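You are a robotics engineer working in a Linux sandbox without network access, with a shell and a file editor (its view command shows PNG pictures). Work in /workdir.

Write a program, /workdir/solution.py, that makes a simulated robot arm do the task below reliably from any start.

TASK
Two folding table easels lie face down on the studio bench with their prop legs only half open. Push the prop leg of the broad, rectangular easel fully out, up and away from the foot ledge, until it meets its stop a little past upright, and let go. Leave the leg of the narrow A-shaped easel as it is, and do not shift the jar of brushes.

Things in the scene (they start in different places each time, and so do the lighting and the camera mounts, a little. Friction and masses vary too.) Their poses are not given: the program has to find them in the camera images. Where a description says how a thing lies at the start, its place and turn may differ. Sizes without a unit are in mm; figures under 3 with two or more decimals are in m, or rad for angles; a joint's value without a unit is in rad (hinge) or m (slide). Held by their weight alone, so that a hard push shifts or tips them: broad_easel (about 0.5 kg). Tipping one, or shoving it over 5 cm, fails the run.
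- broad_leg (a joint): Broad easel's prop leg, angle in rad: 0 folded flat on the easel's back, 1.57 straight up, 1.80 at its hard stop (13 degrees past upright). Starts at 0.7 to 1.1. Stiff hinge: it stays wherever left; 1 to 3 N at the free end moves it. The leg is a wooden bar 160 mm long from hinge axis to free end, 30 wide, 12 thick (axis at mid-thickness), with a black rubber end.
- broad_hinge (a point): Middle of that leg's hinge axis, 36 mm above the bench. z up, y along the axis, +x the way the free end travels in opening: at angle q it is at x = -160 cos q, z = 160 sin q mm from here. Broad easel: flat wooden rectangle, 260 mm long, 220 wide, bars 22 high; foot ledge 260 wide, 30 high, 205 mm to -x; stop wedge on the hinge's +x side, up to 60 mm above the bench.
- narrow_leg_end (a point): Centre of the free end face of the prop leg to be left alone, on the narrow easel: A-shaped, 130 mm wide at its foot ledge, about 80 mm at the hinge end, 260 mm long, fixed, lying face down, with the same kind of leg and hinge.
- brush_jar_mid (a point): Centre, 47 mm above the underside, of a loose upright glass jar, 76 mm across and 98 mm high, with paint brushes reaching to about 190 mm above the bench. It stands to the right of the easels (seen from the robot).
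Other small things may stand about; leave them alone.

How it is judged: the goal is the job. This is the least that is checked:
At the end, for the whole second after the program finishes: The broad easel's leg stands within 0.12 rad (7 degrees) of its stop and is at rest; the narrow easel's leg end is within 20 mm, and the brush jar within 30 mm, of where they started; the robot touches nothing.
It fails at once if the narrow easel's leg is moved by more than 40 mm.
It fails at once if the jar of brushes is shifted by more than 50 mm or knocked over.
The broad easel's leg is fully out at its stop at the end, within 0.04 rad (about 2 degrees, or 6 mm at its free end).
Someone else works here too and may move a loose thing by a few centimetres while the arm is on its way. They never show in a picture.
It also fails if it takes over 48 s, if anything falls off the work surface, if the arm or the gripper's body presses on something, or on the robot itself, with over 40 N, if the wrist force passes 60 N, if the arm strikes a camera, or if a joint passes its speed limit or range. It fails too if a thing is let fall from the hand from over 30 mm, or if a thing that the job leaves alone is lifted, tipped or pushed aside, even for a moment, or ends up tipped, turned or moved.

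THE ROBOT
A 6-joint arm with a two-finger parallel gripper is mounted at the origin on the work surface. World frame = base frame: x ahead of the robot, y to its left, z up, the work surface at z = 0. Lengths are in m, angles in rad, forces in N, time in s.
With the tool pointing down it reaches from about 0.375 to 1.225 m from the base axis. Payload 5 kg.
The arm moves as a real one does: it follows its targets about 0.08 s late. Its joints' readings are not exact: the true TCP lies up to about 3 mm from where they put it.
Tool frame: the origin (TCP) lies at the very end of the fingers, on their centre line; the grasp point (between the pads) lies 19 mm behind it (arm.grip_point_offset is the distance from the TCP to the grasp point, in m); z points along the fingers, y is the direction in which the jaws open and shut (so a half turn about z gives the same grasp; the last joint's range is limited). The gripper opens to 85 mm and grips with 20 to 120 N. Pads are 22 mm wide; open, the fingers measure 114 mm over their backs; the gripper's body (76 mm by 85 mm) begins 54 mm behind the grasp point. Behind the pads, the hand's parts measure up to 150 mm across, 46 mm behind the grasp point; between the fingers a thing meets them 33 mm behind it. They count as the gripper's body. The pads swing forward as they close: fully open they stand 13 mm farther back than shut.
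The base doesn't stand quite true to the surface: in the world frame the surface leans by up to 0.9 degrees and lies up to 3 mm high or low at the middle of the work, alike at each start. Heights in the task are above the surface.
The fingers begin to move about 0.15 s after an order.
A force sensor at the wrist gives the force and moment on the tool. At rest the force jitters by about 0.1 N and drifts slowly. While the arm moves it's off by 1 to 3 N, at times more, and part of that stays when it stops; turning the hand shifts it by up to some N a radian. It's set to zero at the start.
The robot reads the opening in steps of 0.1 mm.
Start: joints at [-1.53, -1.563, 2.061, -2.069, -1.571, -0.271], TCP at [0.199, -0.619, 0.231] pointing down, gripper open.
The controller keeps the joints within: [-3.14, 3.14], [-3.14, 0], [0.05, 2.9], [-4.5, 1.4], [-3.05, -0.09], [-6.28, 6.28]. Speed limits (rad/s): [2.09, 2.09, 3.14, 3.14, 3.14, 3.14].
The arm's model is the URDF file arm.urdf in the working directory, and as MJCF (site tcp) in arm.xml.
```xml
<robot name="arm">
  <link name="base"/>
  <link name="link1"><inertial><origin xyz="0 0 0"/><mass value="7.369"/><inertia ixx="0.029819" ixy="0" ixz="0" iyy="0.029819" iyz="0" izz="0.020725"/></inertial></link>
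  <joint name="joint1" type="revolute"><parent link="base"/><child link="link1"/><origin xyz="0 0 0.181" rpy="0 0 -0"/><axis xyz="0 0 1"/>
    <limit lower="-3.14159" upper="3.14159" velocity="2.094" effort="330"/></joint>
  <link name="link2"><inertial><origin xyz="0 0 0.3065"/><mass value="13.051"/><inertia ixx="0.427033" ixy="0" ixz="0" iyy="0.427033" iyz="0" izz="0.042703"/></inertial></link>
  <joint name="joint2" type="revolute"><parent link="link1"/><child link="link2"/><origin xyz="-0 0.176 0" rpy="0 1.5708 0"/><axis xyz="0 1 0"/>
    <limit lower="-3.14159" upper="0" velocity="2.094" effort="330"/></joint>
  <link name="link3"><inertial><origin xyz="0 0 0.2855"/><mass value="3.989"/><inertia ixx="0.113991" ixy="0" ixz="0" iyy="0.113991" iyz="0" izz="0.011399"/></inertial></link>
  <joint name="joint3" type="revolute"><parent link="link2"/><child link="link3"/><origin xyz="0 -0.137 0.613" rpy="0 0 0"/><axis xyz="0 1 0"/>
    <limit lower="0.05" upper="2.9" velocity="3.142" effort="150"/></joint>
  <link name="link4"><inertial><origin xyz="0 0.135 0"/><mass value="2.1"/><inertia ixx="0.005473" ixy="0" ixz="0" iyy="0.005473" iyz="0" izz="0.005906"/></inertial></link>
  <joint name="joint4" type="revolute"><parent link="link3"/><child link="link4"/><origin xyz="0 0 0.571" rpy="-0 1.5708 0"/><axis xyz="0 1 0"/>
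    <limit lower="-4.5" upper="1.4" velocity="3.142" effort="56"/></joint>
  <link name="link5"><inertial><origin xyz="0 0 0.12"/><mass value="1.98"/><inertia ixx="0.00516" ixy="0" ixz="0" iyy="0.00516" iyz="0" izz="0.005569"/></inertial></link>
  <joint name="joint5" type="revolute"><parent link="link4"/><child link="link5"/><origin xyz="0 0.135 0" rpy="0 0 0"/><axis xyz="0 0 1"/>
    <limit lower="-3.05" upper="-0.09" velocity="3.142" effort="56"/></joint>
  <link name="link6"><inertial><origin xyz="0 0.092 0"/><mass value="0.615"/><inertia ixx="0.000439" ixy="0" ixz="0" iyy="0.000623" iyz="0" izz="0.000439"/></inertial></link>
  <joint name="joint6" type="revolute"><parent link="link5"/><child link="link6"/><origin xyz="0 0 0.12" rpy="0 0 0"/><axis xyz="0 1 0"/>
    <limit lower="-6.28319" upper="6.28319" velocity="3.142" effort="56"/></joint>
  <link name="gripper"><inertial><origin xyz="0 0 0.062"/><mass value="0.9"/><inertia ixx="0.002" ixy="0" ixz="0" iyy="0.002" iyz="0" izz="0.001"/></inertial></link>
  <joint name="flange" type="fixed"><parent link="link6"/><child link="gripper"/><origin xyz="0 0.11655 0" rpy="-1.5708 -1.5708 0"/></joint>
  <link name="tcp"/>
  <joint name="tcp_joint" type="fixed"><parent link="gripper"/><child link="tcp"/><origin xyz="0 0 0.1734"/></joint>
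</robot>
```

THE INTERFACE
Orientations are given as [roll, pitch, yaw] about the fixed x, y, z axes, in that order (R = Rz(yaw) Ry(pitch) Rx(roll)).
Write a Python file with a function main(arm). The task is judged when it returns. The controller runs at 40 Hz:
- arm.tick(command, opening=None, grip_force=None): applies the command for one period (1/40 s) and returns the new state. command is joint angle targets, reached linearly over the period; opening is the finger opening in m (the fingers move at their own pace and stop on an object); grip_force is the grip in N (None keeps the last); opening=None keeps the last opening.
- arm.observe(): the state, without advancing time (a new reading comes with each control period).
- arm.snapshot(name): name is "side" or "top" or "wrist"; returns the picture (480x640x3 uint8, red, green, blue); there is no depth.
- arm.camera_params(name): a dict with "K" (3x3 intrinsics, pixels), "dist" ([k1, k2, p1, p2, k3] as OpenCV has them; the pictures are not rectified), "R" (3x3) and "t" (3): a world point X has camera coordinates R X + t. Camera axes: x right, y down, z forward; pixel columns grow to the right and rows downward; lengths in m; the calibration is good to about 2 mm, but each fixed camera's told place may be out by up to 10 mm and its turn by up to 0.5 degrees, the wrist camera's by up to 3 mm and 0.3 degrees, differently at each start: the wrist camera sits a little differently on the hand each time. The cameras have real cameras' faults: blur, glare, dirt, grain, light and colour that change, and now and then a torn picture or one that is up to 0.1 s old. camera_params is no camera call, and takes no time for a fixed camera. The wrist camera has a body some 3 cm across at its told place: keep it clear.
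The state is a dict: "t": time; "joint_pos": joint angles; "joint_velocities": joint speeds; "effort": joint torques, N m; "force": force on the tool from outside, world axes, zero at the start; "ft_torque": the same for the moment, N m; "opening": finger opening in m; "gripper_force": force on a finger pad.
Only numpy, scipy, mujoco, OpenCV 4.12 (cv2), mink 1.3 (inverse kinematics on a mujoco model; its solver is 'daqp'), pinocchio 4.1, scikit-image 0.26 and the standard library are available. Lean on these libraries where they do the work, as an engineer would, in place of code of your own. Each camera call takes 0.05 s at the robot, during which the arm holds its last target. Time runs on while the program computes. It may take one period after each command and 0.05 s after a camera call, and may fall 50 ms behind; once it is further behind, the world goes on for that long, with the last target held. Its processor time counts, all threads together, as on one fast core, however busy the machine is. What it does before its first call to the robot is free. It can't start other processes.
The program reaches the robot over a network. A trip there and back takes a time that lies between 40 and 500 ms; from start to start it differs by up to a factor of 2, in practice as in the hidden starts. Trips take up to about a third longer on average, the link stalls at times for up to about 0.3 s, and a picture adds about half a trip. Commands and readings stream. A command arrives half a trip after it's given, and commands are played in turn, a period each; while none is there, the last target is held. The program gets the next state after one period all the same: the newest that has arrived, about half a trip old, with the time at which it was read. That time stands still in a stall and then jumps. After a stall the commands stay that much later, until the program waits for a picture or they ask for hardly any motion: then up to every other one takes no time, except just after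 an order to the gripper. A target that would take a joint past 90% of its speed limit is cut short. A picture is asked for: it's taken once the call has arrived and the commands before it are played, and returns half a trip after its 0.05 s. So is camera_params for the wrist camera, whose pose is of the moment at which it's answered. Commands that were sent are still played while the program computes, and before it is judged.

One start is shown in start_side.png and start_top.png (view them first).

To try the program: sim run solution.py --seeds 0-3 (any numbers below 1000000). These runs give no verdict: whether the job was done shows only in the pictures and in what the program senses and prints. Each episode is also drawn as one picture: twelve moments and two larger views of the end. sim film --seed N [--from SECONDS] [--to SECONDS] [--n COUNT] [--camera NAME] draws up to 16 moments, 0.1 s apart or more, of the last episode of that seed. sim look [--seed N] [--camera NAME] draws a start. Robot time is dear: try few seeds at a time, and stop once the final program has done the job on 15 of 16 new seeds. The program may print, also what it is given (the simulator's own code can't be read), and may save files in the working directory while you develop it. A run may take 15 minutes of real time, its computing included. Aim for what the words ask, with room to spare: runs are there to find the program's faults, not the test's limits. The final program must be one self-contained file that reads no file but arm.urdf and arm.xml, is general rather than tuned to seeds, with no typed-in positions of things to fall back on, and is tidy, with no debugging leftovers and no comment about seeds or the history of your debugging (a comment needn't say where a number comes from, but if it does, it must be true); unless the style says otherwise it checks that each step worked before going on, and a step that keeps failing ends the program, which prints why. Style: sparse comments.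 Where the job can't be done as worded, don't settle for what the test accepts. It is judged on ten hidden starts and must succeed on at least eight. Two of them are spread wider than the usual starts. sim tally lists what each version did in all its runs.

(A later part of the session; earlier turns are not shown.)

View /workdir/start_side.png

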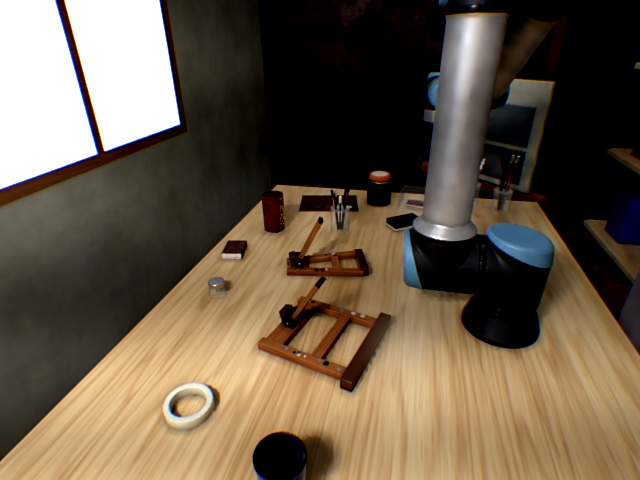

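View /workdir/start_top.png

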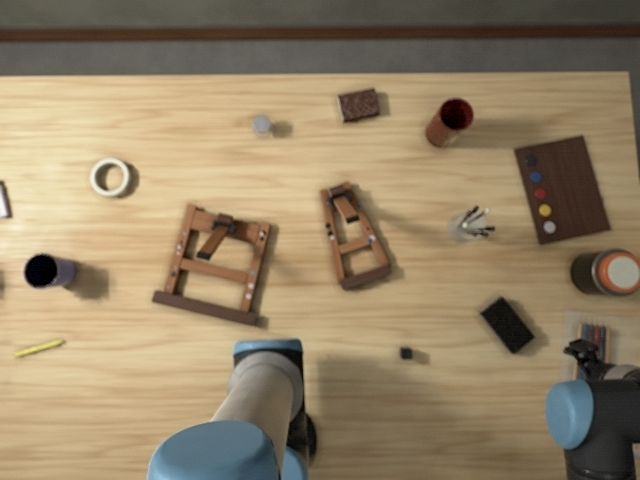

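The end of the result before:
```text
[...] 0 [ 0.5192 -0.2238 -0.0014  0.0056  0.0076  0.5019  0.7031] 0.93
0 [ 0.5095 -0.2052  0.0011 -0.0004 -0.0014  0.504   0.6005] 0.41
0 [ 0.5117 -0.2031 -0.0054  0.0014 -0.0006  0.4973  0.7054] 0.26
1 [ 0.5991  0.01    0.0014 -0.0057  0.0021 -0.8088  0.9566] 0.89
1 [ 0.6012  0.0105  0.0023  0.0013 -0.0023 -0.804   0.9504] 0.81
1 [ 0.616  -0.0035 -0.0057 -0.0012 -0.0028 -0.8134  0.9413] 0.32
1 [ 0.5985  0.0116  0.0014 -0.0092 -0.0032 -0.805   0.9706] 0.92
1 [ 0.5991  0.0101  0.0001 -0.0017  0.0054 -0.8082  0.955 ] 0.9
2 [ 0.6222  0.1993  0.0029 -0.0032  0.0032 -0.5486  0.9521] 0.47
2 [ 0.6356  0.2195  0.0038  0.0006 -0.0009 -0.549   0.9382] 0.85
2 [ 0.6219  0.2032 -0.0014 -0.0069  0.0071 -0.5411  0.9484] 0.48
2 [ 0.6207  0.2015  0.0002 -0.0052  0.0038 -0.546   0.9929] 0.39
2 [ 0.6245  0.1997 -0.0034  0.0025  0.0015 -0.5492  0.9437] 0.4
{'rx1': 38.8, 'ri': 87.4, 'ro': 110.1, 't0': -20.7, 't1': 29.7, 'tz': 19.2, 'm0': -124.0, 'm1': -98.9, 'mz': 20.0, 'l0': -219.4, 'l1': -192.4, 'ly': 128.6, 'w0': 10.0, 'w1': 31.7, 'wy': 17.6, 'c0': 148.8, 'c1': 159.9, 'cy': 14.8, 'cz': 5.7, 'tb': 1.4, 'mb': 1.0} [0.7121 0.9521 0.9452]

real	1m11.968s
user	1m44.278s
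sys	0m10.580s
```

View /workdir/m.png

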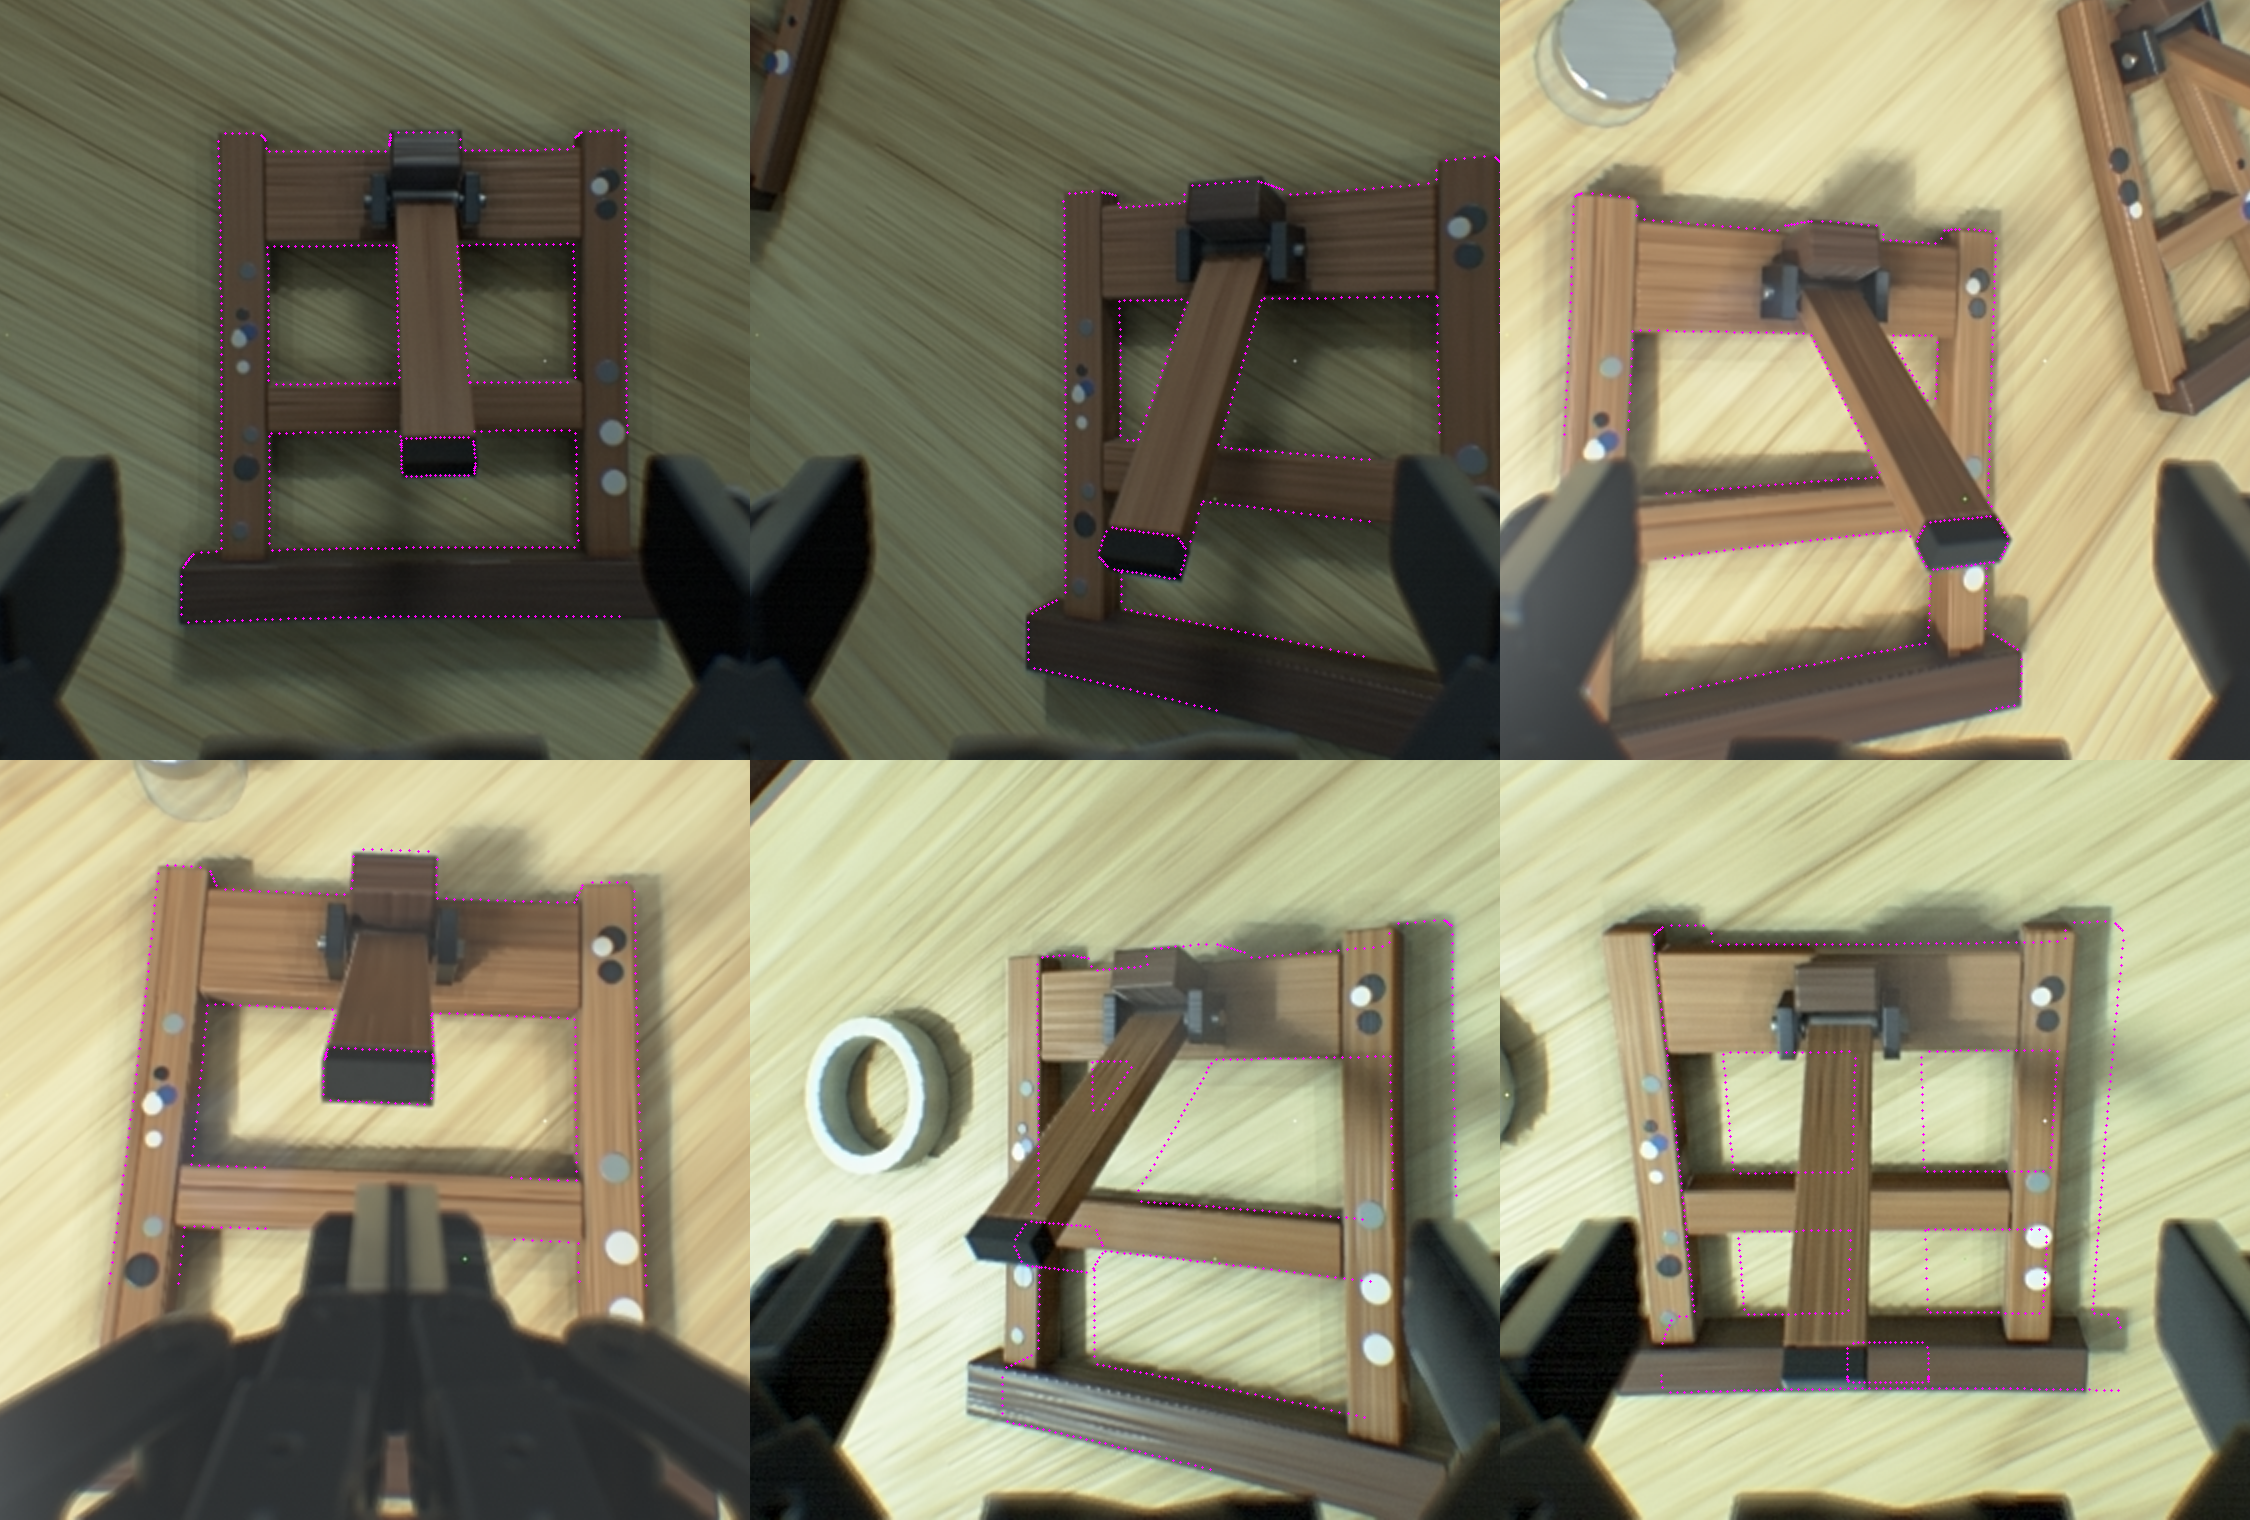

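```bash
cd /workdir; cat > solution.py <<'E'
"""Push the broad easel's prop leg out to its stop with the side of the shut fingers."""
import itertools
from dataclasses import dataclass

import cv2
import mink
import mujoco
import numpy as np
from scipy.optimize import least_squares
from scipy.spatial.transform import Rotation, Slerp

DT = 1 / 40
TIME_LIMIT = 48.0

# Easel frame: on the bench under the hinge, +x the way the leg opens.
HINGE_HEIGHT = 0.036
LEG_LENGTH = 0.160
LEG_HALF_THICKNESS = 0.006
STOP = 1.80
MIDDLE_X = -0.09
# Lower and upper corners of each part; the last two are about the hinge, with the leg folded.
BOXES = np.array([
    [[-192, 87.3, 0], [39, 110, 22]],        # left rail
    [[-192, -110, 0], [39, -87.3, 22]],      # right rail
    [[-20.7, -87.3, 0], [29.7, 87.3, 19]],   # hinge bar
    [[-124, -87.3, 0], [-99, 87.3, 19]],     # cross bar
    [[-219, -129, 0], [-192, 129, 30]],      # foot ledge
    [[10, -17.5, 19], [31.5, 17.5, 60]],     # stop wedge
    [[-149, -15, -6], [0, 15, 6]],           # leg
    [[-160, -15, -6], [-149, 15, 6]],        # rubber end
]) / 1000
LEG, RUBBER = 6, 7

PAD_HALF_WIDTH = 0.011
MAX_ELBOW = 2.70         # keeps the wrist clear of the shoulder
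MAX_FORCE = 15.0
MAX_SLIDE = 0.025
STOP_TOLERANCE = 0.02
OVERTRAVEL = 0.012
DOWN = np.diag([1.0, -1.0, -1.0])
UP = np.array([0.0, 0.0, 1.0])


class Failure(Exception):
    pass


def rotation(axes, angles):
    return Rotation.from_euler(axes, angles).as_matrix()


def ease(n):
    s = np.arange(1, n + 1) / n
    return s ** 3 * (10 - 15 * s + 6 * s * s)


@dataclass
class Easel:
    """params: x, y, z, roll, pitch, yaw, leg angle. The scores are shares of outline found."""
    params: np.ndarray
    frame_score: float = 0.0
    leg_score: float = 0.0

    @property
    def origin(self):
        return self.params[:3]

    @property
    def axes(self):
        return rotation("xyz", self.params[3:6])

    @property
    def angle(self):
        return self.params[6]

    def shift_from(self, other):
        return np.linalg.norm((self.origin - other.origin)[:2])


class View:
    """One picture and the camera that took it."""

    def __init__(self, image, camera, on_wrist):
        self.K, self.dist, self.R, self.t = (np.asarray(camera[k]) for k in ("K", "dist", "R", "t"))
        self.eye = -self.R.T @ self.t
        self.on_wrist = on_wrist
        r, g, b = cv2.split(np.log(cv2.GaussianBlur(image.astype(np.float32), (0, 0), 0.8) + 8))
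        # Low on the easel's reddish wood, and little changed by shadows.
        self.not_wood = g - r + 0.15 * g
        self.not_rubber = 0.35 * (r + g + b) / 3 + 0.3 * (r - b)

    def project(self, points):
        p = points @ self.R.T + self.t
        x, y = p[..., 0] / p[..., 2], p[..., 1] / p[..., 2]
        k1, k2, p1, p2, k3 = self.dist
        r2 = x * x + y * y
        gain = 1 + r2 * (k1 + r2 * (k2 + r2 * k3))
        u = x * gain + 2 * p1 * x * y + p2 * (r2 + 2 * x * x)
        v = y * gain + 2 * p2 * x * y + p1 * (r2 + 2 * y * y)
        return np.stack([u, v], -1) * self.K.diagonal()[:2] + self.K[:2, 2]

    def shows(self, pixels):
        """Which pixels are in the picture and not behind the shut hand."""
        side, row = np.abs(pixels[..., 0] - 320), pixels[..., 1]
        inside = (side < 312) & (row > 8) & (row < 472)
        if self.on_wrist:
            inside &= (row < 365) & ((row < 302) | (side > 60))
        return inside

    @staticmethod
    def sample(channel, pixels):
        return cv2.remap(channel, pixels.astype(np.float32), None, cv2.INTER_LINEAR,
                         borderMode=cv2.BORDER_REPLICATE)


def frame_candidates(view, centre, reach, yaws, count):
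    """Best matches of the frame's plan shape within reach of centre, at distinct yaws."""
    cell, half = 0.004, 46
    n = int(reach / cell) + half
    offsets = np.arange(-n, n + 1) * cell
    x, y = np.meshgrid(centre[0] + offsets, centre[1] + offsets, indexing="ij")
    pixels = view.project(np.stack([x, y, np.full_like(x, 0.02)], -1))
    shown = view.shows(pixels)
    if not shown.any():
        return []
    plan = view.sample(view.not_wood, pixels)
    plan = np.where(shown, plan - np.median(plan[shown]), 0)
    plan = np.clip(128 - 200 * plan, 0, 255).astype(np.uint8)
    wood = np.clip(plan.astype(np.float32) - cv2.medianBlur(plan, 71), -10, 40) * shown

    a, b = np.meshgrid(*[np.arange(-half, half + 1) * cell] * 2, indexing="ij")
    matches = []
    for yaw in yaws:
        c, s = np.cos(yaw), np.sin(yaw)
        u, v = c * a + s * b + MIDDLE_X, c * b - s * a
        bars = np.any([(u > lo[0]) & (u < hi[0]) & (v > lo[1]) & (v < hi[1])
                       for lo, hi in BOXES[:LEG]], axis=0)
        around = (cv2.dilate(bars.astype(np.uint8), np.ones((11, 11))) > 0) & ~bars
        template = (bars / bars.sum() - around / around.sum()).astype(np.float32)
        _, score, _, (j, i) = cv2.minMaxLoc(cv2.matchTemplate(wood, template, cv2.TM_CCORR))
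        px, py = x[i + half, j + half] - MIDDLE_X * c, y[i + half, j + half] - MIDDLE_X * s
        matches.append((score, px, py, yaw))
    found = []
    for _, px, py, yaw in sorted(matches, reverse=True):
        if all(np.cos(yaw - other.params[5]) < 0.9 for other in found):
            found.append(Easel(np.array([px, py, 0, 0, 0, yaw, 0.9])))
    return found[:count]


def part_frames(params):
    body = rotation("xyz", params[3:6])
    leg = body @ rotation("y", params[6])
    hinge = params[:3] + HINGE_HEIGHT * body[:, 2]
    return np.array([body] * LEG + [leg] * 2), np.array([params[:3]] * LEG + [hinge] * 2)


def to_world(params, part, local):
    axes, origins = part_frames(params)
    return np.einsum("nij,nj->ni", axes[part], local) + origins[part]


def outline(view, params, parts):
    """Silhouette points: part index, place on the part, pixel and outward image normal."""
    axes, origins = part_frames(params)
    eye = np.einsum("bji,bj->bi", axes, view.eye - origins)
    part, local, along = [], [], []
    for b, i, sj, sk in itertools.product(parts, range(3), (0, 1), (0, 1)):
        box, j, k = BOXES[b], (i + 1) % 3, (i + 2) % 3
        if ((eye[b, j] > box[sj, j]) == sj) == ((eye[b, k] > box[sk, k]) == sk):
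            continue
        n = max(2, int((box[1, i] - box[0, i]) / (0.002 if b == RUBBER else 0.004)))
        edge = np.empty((n, 3))
        edge[:, i] = box[0, i] + (box[1, i] - box[0, i]) * np.arange(1, n + 1) / (n + 1)
        edge[:, j], edge[:, k] = box[sj, j], box[sk, k]
        part += [b] * n
        local.append(edge)
        along += [axes[b][:, i]] * n
    part, local, along = np.array(part), np.vstack(local), np.array(along)
    points = to_world(params, part, local)
    out = np.cross(along, points - view.eye)
    radial = np.einsum("nij,nj->ni", axes[part], local - BOXES[part].mean(1))
    out *= (np.sign((radial * out).sum(1)) / np.linalg.norm(out, axis=1))[:, None]

    # Wood only has a usable edge where the bench shows next to it.
    keep = np.ones(len(part), bool)
    wood = part != RUBBER
    for gap in (0.0005, 0.004):
        rays = np.einsum("bji,nj->nbi", axes, (points + gap * out - view.eye)[wood])
        t0, t1 = (BOXES[:, 0] - eye) / rays, (BOXES[:, 1] - eye) / rays
        keep[wood] &= ~(np.minimum(t0, t1).max(2) < np.maximum(t0, t1).min(2)).any(1)

    pixels, ahead, outside = view.project(np.array([points, points + 1e-3 * along, points + 1e-3 * out]))
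    normals = (ahead - pixels)[:, ::-1] * [1, -1]
    normals *= (np.sign(((outside - pixels) * normals).sum(1)) / np.linalg.norm(normals, axis=1))[:, None]
    keep &= view.shows(pixels)
    return part[keep], local[keep], pixels[keep], normals[keep]


def find_edges(view, part, pixels, normals, reach):
    """Offset along each normal of the strongest edge within reach pixels, and its strength."""
    s = np.arange(-reach - 1.5, reach + 1.6, 0.5)
    lines = pixels[:, None] + s[:, None] * normals[:, None]
    profile = np.where((part == RUBBER)[:, None],
                       view.sample(view.not_rubber, lines), view.sample(view.not_wood, lines))
    step = profile[:, 4:] - profile[:, :-4]
    k = step[:, 1:-1].argmax(1) + 1
    before, peak, after = (step[np.arange(len(k)), k + d] for d in (-1, 0, 1))
    offset = s[k + 2] + 0.25 * np.clip((after - before) / np.maximum(2 * peak - before - after, 1e-6), -1, 1)
    return offset, np.where(peak >= np.maximum(before, after), peak, 0)


def scan_leg(view, params):
    """The leg angle at which the rubber end's outline shows best."""
    def contrast(angle):
        part, _, pixels, normals = outline(view, np.r_[params[:6], angle], [RUBBER])
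        if len(part) < 15:
            return 0
        return np.clip(find_edges(view, part, pixels, normals, 4)[1], 0, 0.15).mean()
    return max(np.arange(0.5, STOP + 0.1, 0.0125), key=contrast)


def refine(view, params, reaches, parts):
    for reach in reaches:
        part, local, pixels, normals = outline(view, params, parts)
        if len(part) < 40:
            return Easel(params)
        offset, strength = find_edges(view, part, pixels, normals, reach)
        seen = strength > 0.04
        start = params

        def errors(p):
            return ((view.project(to_world(p, part, local)) - pixels) * normals).sum(1) - offset

        def residuals(p):
            e = errors(p)[seen]
            lies_on_bench = np.r_[p[2] / 0.002, p[3:5] / 0.005]
            return np.r_[e / np.sqrt(1 + 4 * np.abs(e) / reach), lies_on_bench, p - start]

        params = least_squares(residuals, start, method="lm", ftol=1e-3, max_nfev=60).x
    good = seen & (np.abs(errors(params)) < 1.5)
    scores = [good[m].sum() / max(m.sum(), 15) for m in (part < LEG, part == RUBBER)]
    return Easel(params, *scores)


def fit_easel(view, guess):
    """Fit the frame and then the leg to a picture; None unless both match it well."""
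    easel = refine(view, guess.params, (16, 10, 5), range(LEG))
    if easel.frame_score < 0.6:
        return None
    params = np.r_[easel.params[:6], scan_leg(view, easel.params)]
    easel = refine(view, params, (6, 3, 3), range(len(BOXES)))
    return easel if easel.frame_score > 0.7 and easel.leg_score > 0.5 else None


def locate(view, guess):
    """The easel in a wrist picture, whether or not it is still where it was."""
    easel = fit_easel(view, guess)
    if easel:
        return easel
    middle = guess.origin + MIDDLE_X * guess.axes[:, 0]
    for candidate in frame_candidates(view, middle, 0.1, np.radians(np.arange(-180, 180, 4)), 4):
        easel = fit_easel(view, candidate)
        if easel:
            return easel
    return None


class Robot:
    def __init__(self, arm):
        self.arm = arm
        model = mujoco.MjModel.from_xml_path("arm.xml")
        self.config = mink.Configuration(model)
        self.task = mink.FrameTask("tcp", "site", position_cost=1.0, orientation_cost=0.3)
        self.limits = [mink.ConfigurationLimit(model)]
        self.joints = np.array(arm.observe()["joint_pos"])
        self.camera = arm.camera_params("wrist")
        position, axes = self.fk(self.joints)
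        self.mount_R = self.camera["R"] @ axes
        self.mount_t = self.camera["R"] @ position + self.camera["t"]

    def time(self):
        return self.arm.observe()["t"]

    def fk(self, joints):
        self.config.update(np.array(joints))
        pose = self.config.get_transform_frame_to_world("tcp", "site")
        return pose.translation(), pose.rotation().as_matrix()

    def pose(self):
        return self.fk(self.joints)

    def ik(self, position, axes):
        """Joint angles for a pose, near the present ones; None if it is out of reach."""
        self.config.update(self.joints)
        self.task.set_target(mink.SE3.from_rotation_and_translation(mink.SO3.from_matrix(axes), position))
        for _ in range(60):
            step = mink.solve_ik(self.config, [self.task], 1.0, "daqp", 1e-6, limits=self.limits)
            self.config.integrate_inplace(step / max(1, np.abs(step).max() / 0.3), 1.0)
            if np.abs(step).max() < 1e-4:
                break
        reached = np.abs(self.task.compute_error(self.config)).max() < 5e-4
        return self.config.q.copy() if reached else None

    def solve(self, position, axes):
        joints = self.ik(position, axes)
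        if joints is None:
            raise Failure(f"cannot reach {position.round(3)}")
        return joints

    def send(self, joints):
        self.joints = joints
        return self.arm.tick(joints, opening=0.0, grip_force=20)

    def hold(self, seconds):
        for _ in range(round(seconds / DT)):
            self.send(self.joints)

    def swing(self, position, axes):
        """Move in joint space, well above everything on the bench."""
        start = self.joints
        change = self.solve(position, axes) - start
        for s in ease(int(max(0.7, 1.5 * np.abs(change).max()) / DT)):
            self.send(start + s * change)

    def follow(self, path, seconds, guarded=True):
        """Follow path(s), s from 0 to 1, giving up on a lasting force if guarded."""
        rest = np.array(self.arm.observe()["force"])
        strained = 0
        for s in ease(int(seconds / DT)):
            joints = self.solve(*path(s))
            if np.abs(joints - self.joints).max() > 1.8 * DT:
                raise Failure("the path needs too fast a joint")
            force = np.linalg.norm(self.send(joints)["force"] - rest)
            strained = strained + 1 if force > MAX_FORCE else 0
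            if guarded and strained >= 3:
                raise Failure(f"the hand met {force:.0f} N")

    def line(self, position, axes, speed=0.1, guarded=True):
        start, start_axes = self.pose()
        turn = Slerp([0, 1], Rotation.from_matrix([start_axes, axes]))
        angle = Rotation.from_matrix(start_axes.T @ axes).magnitude()
        seconds = max(0.5, np.linalg.norm(position - start) / speed, angle / 0.45)
        self.follow(lambda s: (start + s * (position - start), turn(min(s, 1)).as_matrix()), seconds, guarded)

    def top_view(self):
        return View(self.arm.snapshot("top"), self.arm.camera_params("top"), on_wrist=False)

    def wrist_view(self):
        image = self.arm.snapshot("wrist")
        position, axes = self.fk(self.arm.observe()["joint_pos"])
        R = self.mount_R @ axes.T
        return View(image, {**self.camera, "R": R, "t": self.mount_t - R @ position}, on_wrist=True)


def look(robot, guess, tries=3):
    robot.hold(0.35)
    for _ in range(tries):
        easel = locate(robot.wrist_view(), guess)
        if easel:
            return easel
        robot.hold(0.1)
    return None


def survey(robot):
    """Find the broad easel in the top picture, then confirm it from above with the wrist camera."""
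    for _ in range(3):
        view = robot.top_view()
        centre = view.eye - view.R[2] * view.eye[2] / view.R[2, 2]
        guess = frame_candidates(view, centre, 0.45, np.radians(np.arange(-88, 89, 4)), 1)[0]
        position, axes = robot.pose()
        if position[2] < 0.35:
            robot.line(np.r_[position[:2], 0.36], axes, speed=0.15, guarded=False)
        robot.swing(guess.origin + guess.axes @ [-0.11, 0, 0.39], guess.axes @ DOWN)
        easel = look(robot, guess, tries=2)
        if easel:
            return easel
        robot.swing(np.r_[position[:2], 0.36], axes)
    raise Failure("the broad easel was not found")


def contact_pose(easel, angle, max_tilt):
    """Tool pose with the side of the fingers behind the rubber end of a leg at this angle."""
    tilt = min(max_tilt, np.pi / 2 - angle - 0.1)
    axes = easel.axes @ rotation("y", -tilt) @ DOWN
    corner = HINGE_HEIGHT * UP + rotation("y", angle) @ [-LEG_LENGTH, 0, -LEG_HALF_THICKNESS]
    # The fingers slip up the low leg and down the steep one, so friction works against sliding.
    overlap = np.interp(angle, [0.7, 1.05, STOP], [0.020, 0.015, 0.023])
    return easel.origin + easel.axes @ corner + axes @ [-PAD_HALF_WIDTH, 0, overlap], axes


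def entry_pose(easel, max_tilt):
    position, axes = contact_pose(easel, easel.angle, max_tilt)
    return position - 0.022 * axes[:, 0], axes


def choose_tilt(robot, easel):
    """Lean the hand along the leg as far as the arm's own body allows."""
    for tilt in np.radians(np.arange(35, -11, -5)):
        joints = robot.ik(*entry_pose(easel, tilt))
        if joints is not None and joints[2] < MAX_ELBOW:
            return tilt
    raise Failure("the leg is out of reach")


def approach(robot, easel):
    """Bring the fingers behind the leg's end, starting over if the easel has been moved."""
    for _ in range(4):
        tilt = choose_tilt(robot, easel)
        for height in (0.07, 0.0):
            position, axes = entry_pose(easel, tilt)
            robot.line(position + height * UP, axes, speed=0.13 if height else 0.07)
            seen = look(robot, easel)
            if seen is None:
                break
            drift = np.linalg.norm(entry_pose(seen, tilt)[0] - position)
            easel = seen
            if drift > 0.009:
                break
        else:
            return easel, tilt
        position, axes = robot.pose()
        robot.line(np.r_[position[:2], max(position[2], 0.23)], axes)
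    raise Failure("could not line the fingers up behind the leg")


def push(robot, easel, tilt, goal, slack):
    """Swing the leg to the goal angle, the fingers slack metres ahead of their nominal place."""
    def target(angle):
        position, axes = contact_pose(easel, angle, tilt)
        return position + slack * axes[:, 0], axes

    position, axes = robot.pose()
    first, first_axes = target(easel.angle)
    twist = Rotation.from_matrix(axes @ first_axes.T).as_rotvec()

    def path(s):
        p, R = target(easel.angle + s * (goal - easel.angle))
        return p + (1 - s) * (position - first), Rotation.from_rotvec((1 - s) * twist).as_matrix() @ R

    robot.follow(path, 1.0 + 3.0 * abs(goal - easel.angle))


def measure_slack(robot, easel, tilt):
    """How far ahead of their nominal place the fingers are while they touch the leg."""
    position, axes = contact_pose(easel, easel.angle, tilt)
    slack = (robot.pose()[0] - position) @ axes[:, 0]
    if abs(slack) > 0.012:
        raise Failure("the leg did not follow the fingers")
    return slack


def open_leg(robot, start, tilt):
    def check(last):
        easel = look(robot, last)
        if easel is None:
            raise Failure("lost sight of the easel")
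        if easel.shift_from(start) > MAX_SLIDE:
            raise Failure("the easel slides instead of its leg turning")
        return easel

    easel, slack = start, 0.0
    robot.line(*contact_pose(easel, easel.angle, tilt), speed=0.03)
    for goal in (start.angle + 0.3, STOP - 0.12):
        push(robot, easel, tilt, goal, slack)
        easel = check(easel)
        slack = measure_slack(robot, easel, tilt)

    for attempt in range(1, 4):
        push(robot, easel, tilt, STOP + attempt * OVERTRAVEL, slack)
        robot.hold(0.2)
        position, axes = robot.pose()
        robot.line(position - 0.015 * axes[:, 0], axes, speed=0.03)
        easel = check(easel)
        if easel.angle > STOP - STOP_TOLERANCE:
            return easel
        if robot.time() > TIME_LIMIT - 8:
            break
    raise Failure(f"the leg stays at {easel.angle:.3f} rad, short of its stop")


def withdraw(robot):
    position, axes = robot.pose()
    if position[2] < 0.27:
        robot.line(position - 0.015 * axes[:, 0] - 0.03 * axes[:, 2], axes, guarded=False)
        robot.line(np.r_[robot.pose()[0][:2], 0.29], axes, guarded=False)
    robot.hold(0.3)


def main(arm):
    cv2.setNumThreads(1)
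    robot = Robot(arm)
    try:
        start, tilt = approach(robot, survey(robot))
        end = open_leg(robot, start, tilt)
        print(f"Leg opened from {start.angle:.2f} to {end.angle:.3f} rad; "
              f"the easel shifted {1000 * end.shift_from(start):.1f} mm.")
    except Failure as failure:
        print(f"Stopped: {failure}.")
    withdraw(robot)
E
cat > t1.py <<'E'
import solution as S, pickle,glob,time,cv2,numpy as np
cv2.setNumThreads(1)
np.set_printoptions(precision=4,suppress=True,linewidth=150)
c=pickle.load(open('data/p0.pkl','rb'))['top'][1]
for s in range(1,13):
    v=S.View(cv2.imread(f'pics/look_{s}.png')[...,::-1],c,False);t=time.time()
    print(s,[e.params[[0,1,5]] for e in S.frame_candidates(v,v.eye-v.R[2]*v.eye[2]/v.R[2,2],.45,np.radians(np.arange(-88,89,4)),2)],time.time()-t)
for i,f in enumerate(sorted(glob.glob('data/p1_*'))):
    r,l=pickle.load(open(f,'rb'))
    for j,(n,im,c,s) in enumerate([x for x in l[3:] if x[0]=='wrist']):
        t=time.time();print(S.locate(S.View(im,c,True),S.Easel(np.array([r[1],r[2],0,0,0,r[3],.9]))),round(time.time()-t,2))
E
python t1.py
cat > t2.py <<'E'
import solution as S,numpy as np,pickle,mujoco
o=pickle.load(open('data/p0.pkl','rb'))
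class A:
    def observe(s): return o['s']
    def camera_params(s,n): return o['wrist'][1]
r=S.Robot(A());q0=r.joints.copy()
def seg(a,b): return a+np.linspace(0,1,25)[:,None]*(b-a)
def clear(q):
    r.fk(q);d=r.config.data;P=lambda b,p:d.body(b).xpos+d.body(b).xmat.reshape(3,3)@p
    A=[(seg(P('link1',[0,0,-.13]),P('link1',[0,0,.03])),.09),(seg(P('link2',[0,-.13,0]),P('link2',[0,.03,0])),.08),(seg(P('link2',[0,0,0]),P('link2',[0,0,.6])),.06)]
    B=[(seg(P('link4',[0,-.03,0]),P('link4',[0,.13,0])),.05),(seg(P('link5',[0,0,-.03]),P('link5',[0,0,.13])),.05),(seg(P('link6',[0,-.03,0]),P('link6',[0,.22,0])),.05)]
    return min(np.linalg.norm(a[:,None]-b,axis=2).min()-ra-rb for a,ra in A for b,rb in B)
for x in(.46,.5,.55,.6):
  for y in(-.2,0,.2):
    s=''
    for yaw in(-.9,-.4,0,.4,.9):
        e=S.Easel(np.array([x,y,0,0,0,yaw,.7]));r.joints=q0
        r.joints=r.solve(e.origin+e.axes@[-.11,0,.39],e.axes@S.DOWN)
        try:
            t=S.choose_tilt(r,e);q=r.ik(*S.entry_pose(e,t));s+=f' {np.degrees(t):4.0f} ({clear(q):.2f})'
        except S.Failure: s+='    fail    '
    print(x,y,s)
E
python t2.py
```

```text
1 [array([ 0.5172, -0.208 ,  0.4887]), array([ 0.4652, -0.3511, -1.117 ])] 0.44210386276245117
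2 [array([ 0.602 ,  0.0269, -0.8378]), array([0.5945, 0.1763, 0.7679])] 0.09818673133850098
3 [array([ 0.6475, -0.3039,  0.0698]), array([0.5532, 0.2187, 1.117 ])] 0.12983441352844238
4 [array([0.6435, 0.2081, 0.0698]), array([ 0.5329,  0.1078, -1.5359])] 0.1601254940032959
5 [array([ 0.6623, -0.113 , -0.3491]), array([0.5896, 0.0154, 1.2566])] 0.12280058860778809
6 [array([ 0.5978,  0.1831, -0.2094]), array([0.5254, 0.3024, 1.3963])] 0.09891080856323242
7 [array([ 0.6869, -0.1547, -0.1396]), array([ 0.5872, -0.0447,  1.4661])] 0.10144352912902832
8 [array([0.5818, 0.2685, 0.2094]), array([ 0.4894,  0.1572, -1.3963])] 0.1656475067138672
9 [array([ 0.6235, -0.0439,  0.0698]), array([ 0.5129, -0.1522, -1.5359])] 0.12863707542419434
10 [array([ 0.6938,  0.1191, -0.2094]), array([0.6115, 0.2371, 1.3265])] 0.10240745544433594
11 [array([ 0.6261,  0.1981, -0.5585]), array([0.5868, 0.3477, 1.0472])] 0.1137843132019043
12 [array([ 0.5238, -0.0982,  0.    ]), array([ 0.4209, -0.0003,  1.5359])] 0.09544992446899414
Easel(params=array([ 0.5191, -0.224 , -0.0018, -0.0083, -0.0012,  0.4971,  1.5026]), frame_score=np.float64(0.7685459940652819), leg_score=np.float64(0.6346153846153846)) 0.99
None 0.73
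None 0.77
Easel(params=array([ 0.5194, -0.2249, -0.0005, -0.0116,  0.0002,  0.5002,  1.8983]), frame_score=np.float64(0.8503649635036497), leg_score=np.float64(0.6428571428571429)) 0.61
Easel(params=array([ 0.5213, -0.2223, -0.0035,  0.0175,  0.0032,  0.501 ,  0.705 ]), frame_score=np.float64(0.8307210031347962), leg_score=np.float64(1.0)) 0.57
None 0.78
None 0.84
None 0.66
None 0.62
Easel(params=array([ 0.5994,  0.01  , -0.0007, -0.0013,  0.0038, -0.8082,  0.9563]), frame_score=np.float64(0.8916967509025271), leg_score=np.float64(1.0)) 0.23
Easel(params=array([ 0.6339,  0.2185,  0.0008, -0.0055, -0.0013, -0.5505,  0.9447]), frame_score=np.float64(0.9064516129032258), leg_score=np.float64(1.0)) 0.93
None 0.68
Easel(params=array([ 0.6338,  0.2224, -0.0042, -0.0071,  0.0048, -0.5538,  0.9441]), frame_score=np.float64(0.8597285067873304), leg_score=np.float64(1.0)) 0.68
None 0.7
Easel(params=array([ 0.6348,  0.2184, -0.0002, -0.0018,  0.0054, -0.5515,  0.9397]), frame_score=np.float64(0.8588957055214724), leg_score=np.float64(1.0)) 0.67
0.46 -0.2     5 (0.12)    0 (0.12)    5 (0.11)   35 (0.12)   35 (0.25)
0.46 0    20 (0.11)    0 (0.10)   -5 (0.12)    0 (0.10)   35 (0.12)
0.46 0.2    35 (0.22)   20 (0.11)    5 (0.11)    0 (0.12)   10 (0.10)
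0.5 -0.2    15 (0.11)    5 (0.12)   10 (0.12)   35 (0.13)   35 (0.26)
0.5 0    35 (0.11)    5 (0.11)    0 (0.12)    5 (0.11)   35 (0.15)
0.5 0.2    35 (0.24)   30 (0.11)   10 (0.11)    5 (0.12)   15 (0.12)
0.55 -0.2    25 (0.11)   15 (0.11)   20 (0.11)   35 (0.15)   35 (0.28)
0.55 0    35 (0.14)   10 (0.12)   10 (0.10)   15 (0.11)   35 (0.17)
0.55 0.2    35 (0.26)   35 (0.13)   15 (0.12)   15 (0.11)   30 (0.11)
0.6 -0.2    35 (0.13)   20 (0.12)   25 (0.12)   35 (0.17)   35 (0.30)
0.6 0    35 (0.18)   20 (0.12)   15 (0.12)   20 (0.12)   35 (0.20)
0.6 0.2    35 (0.28)   35 (0.16)   25 (0.11)   20 (0.12)   35 (0.13)
```

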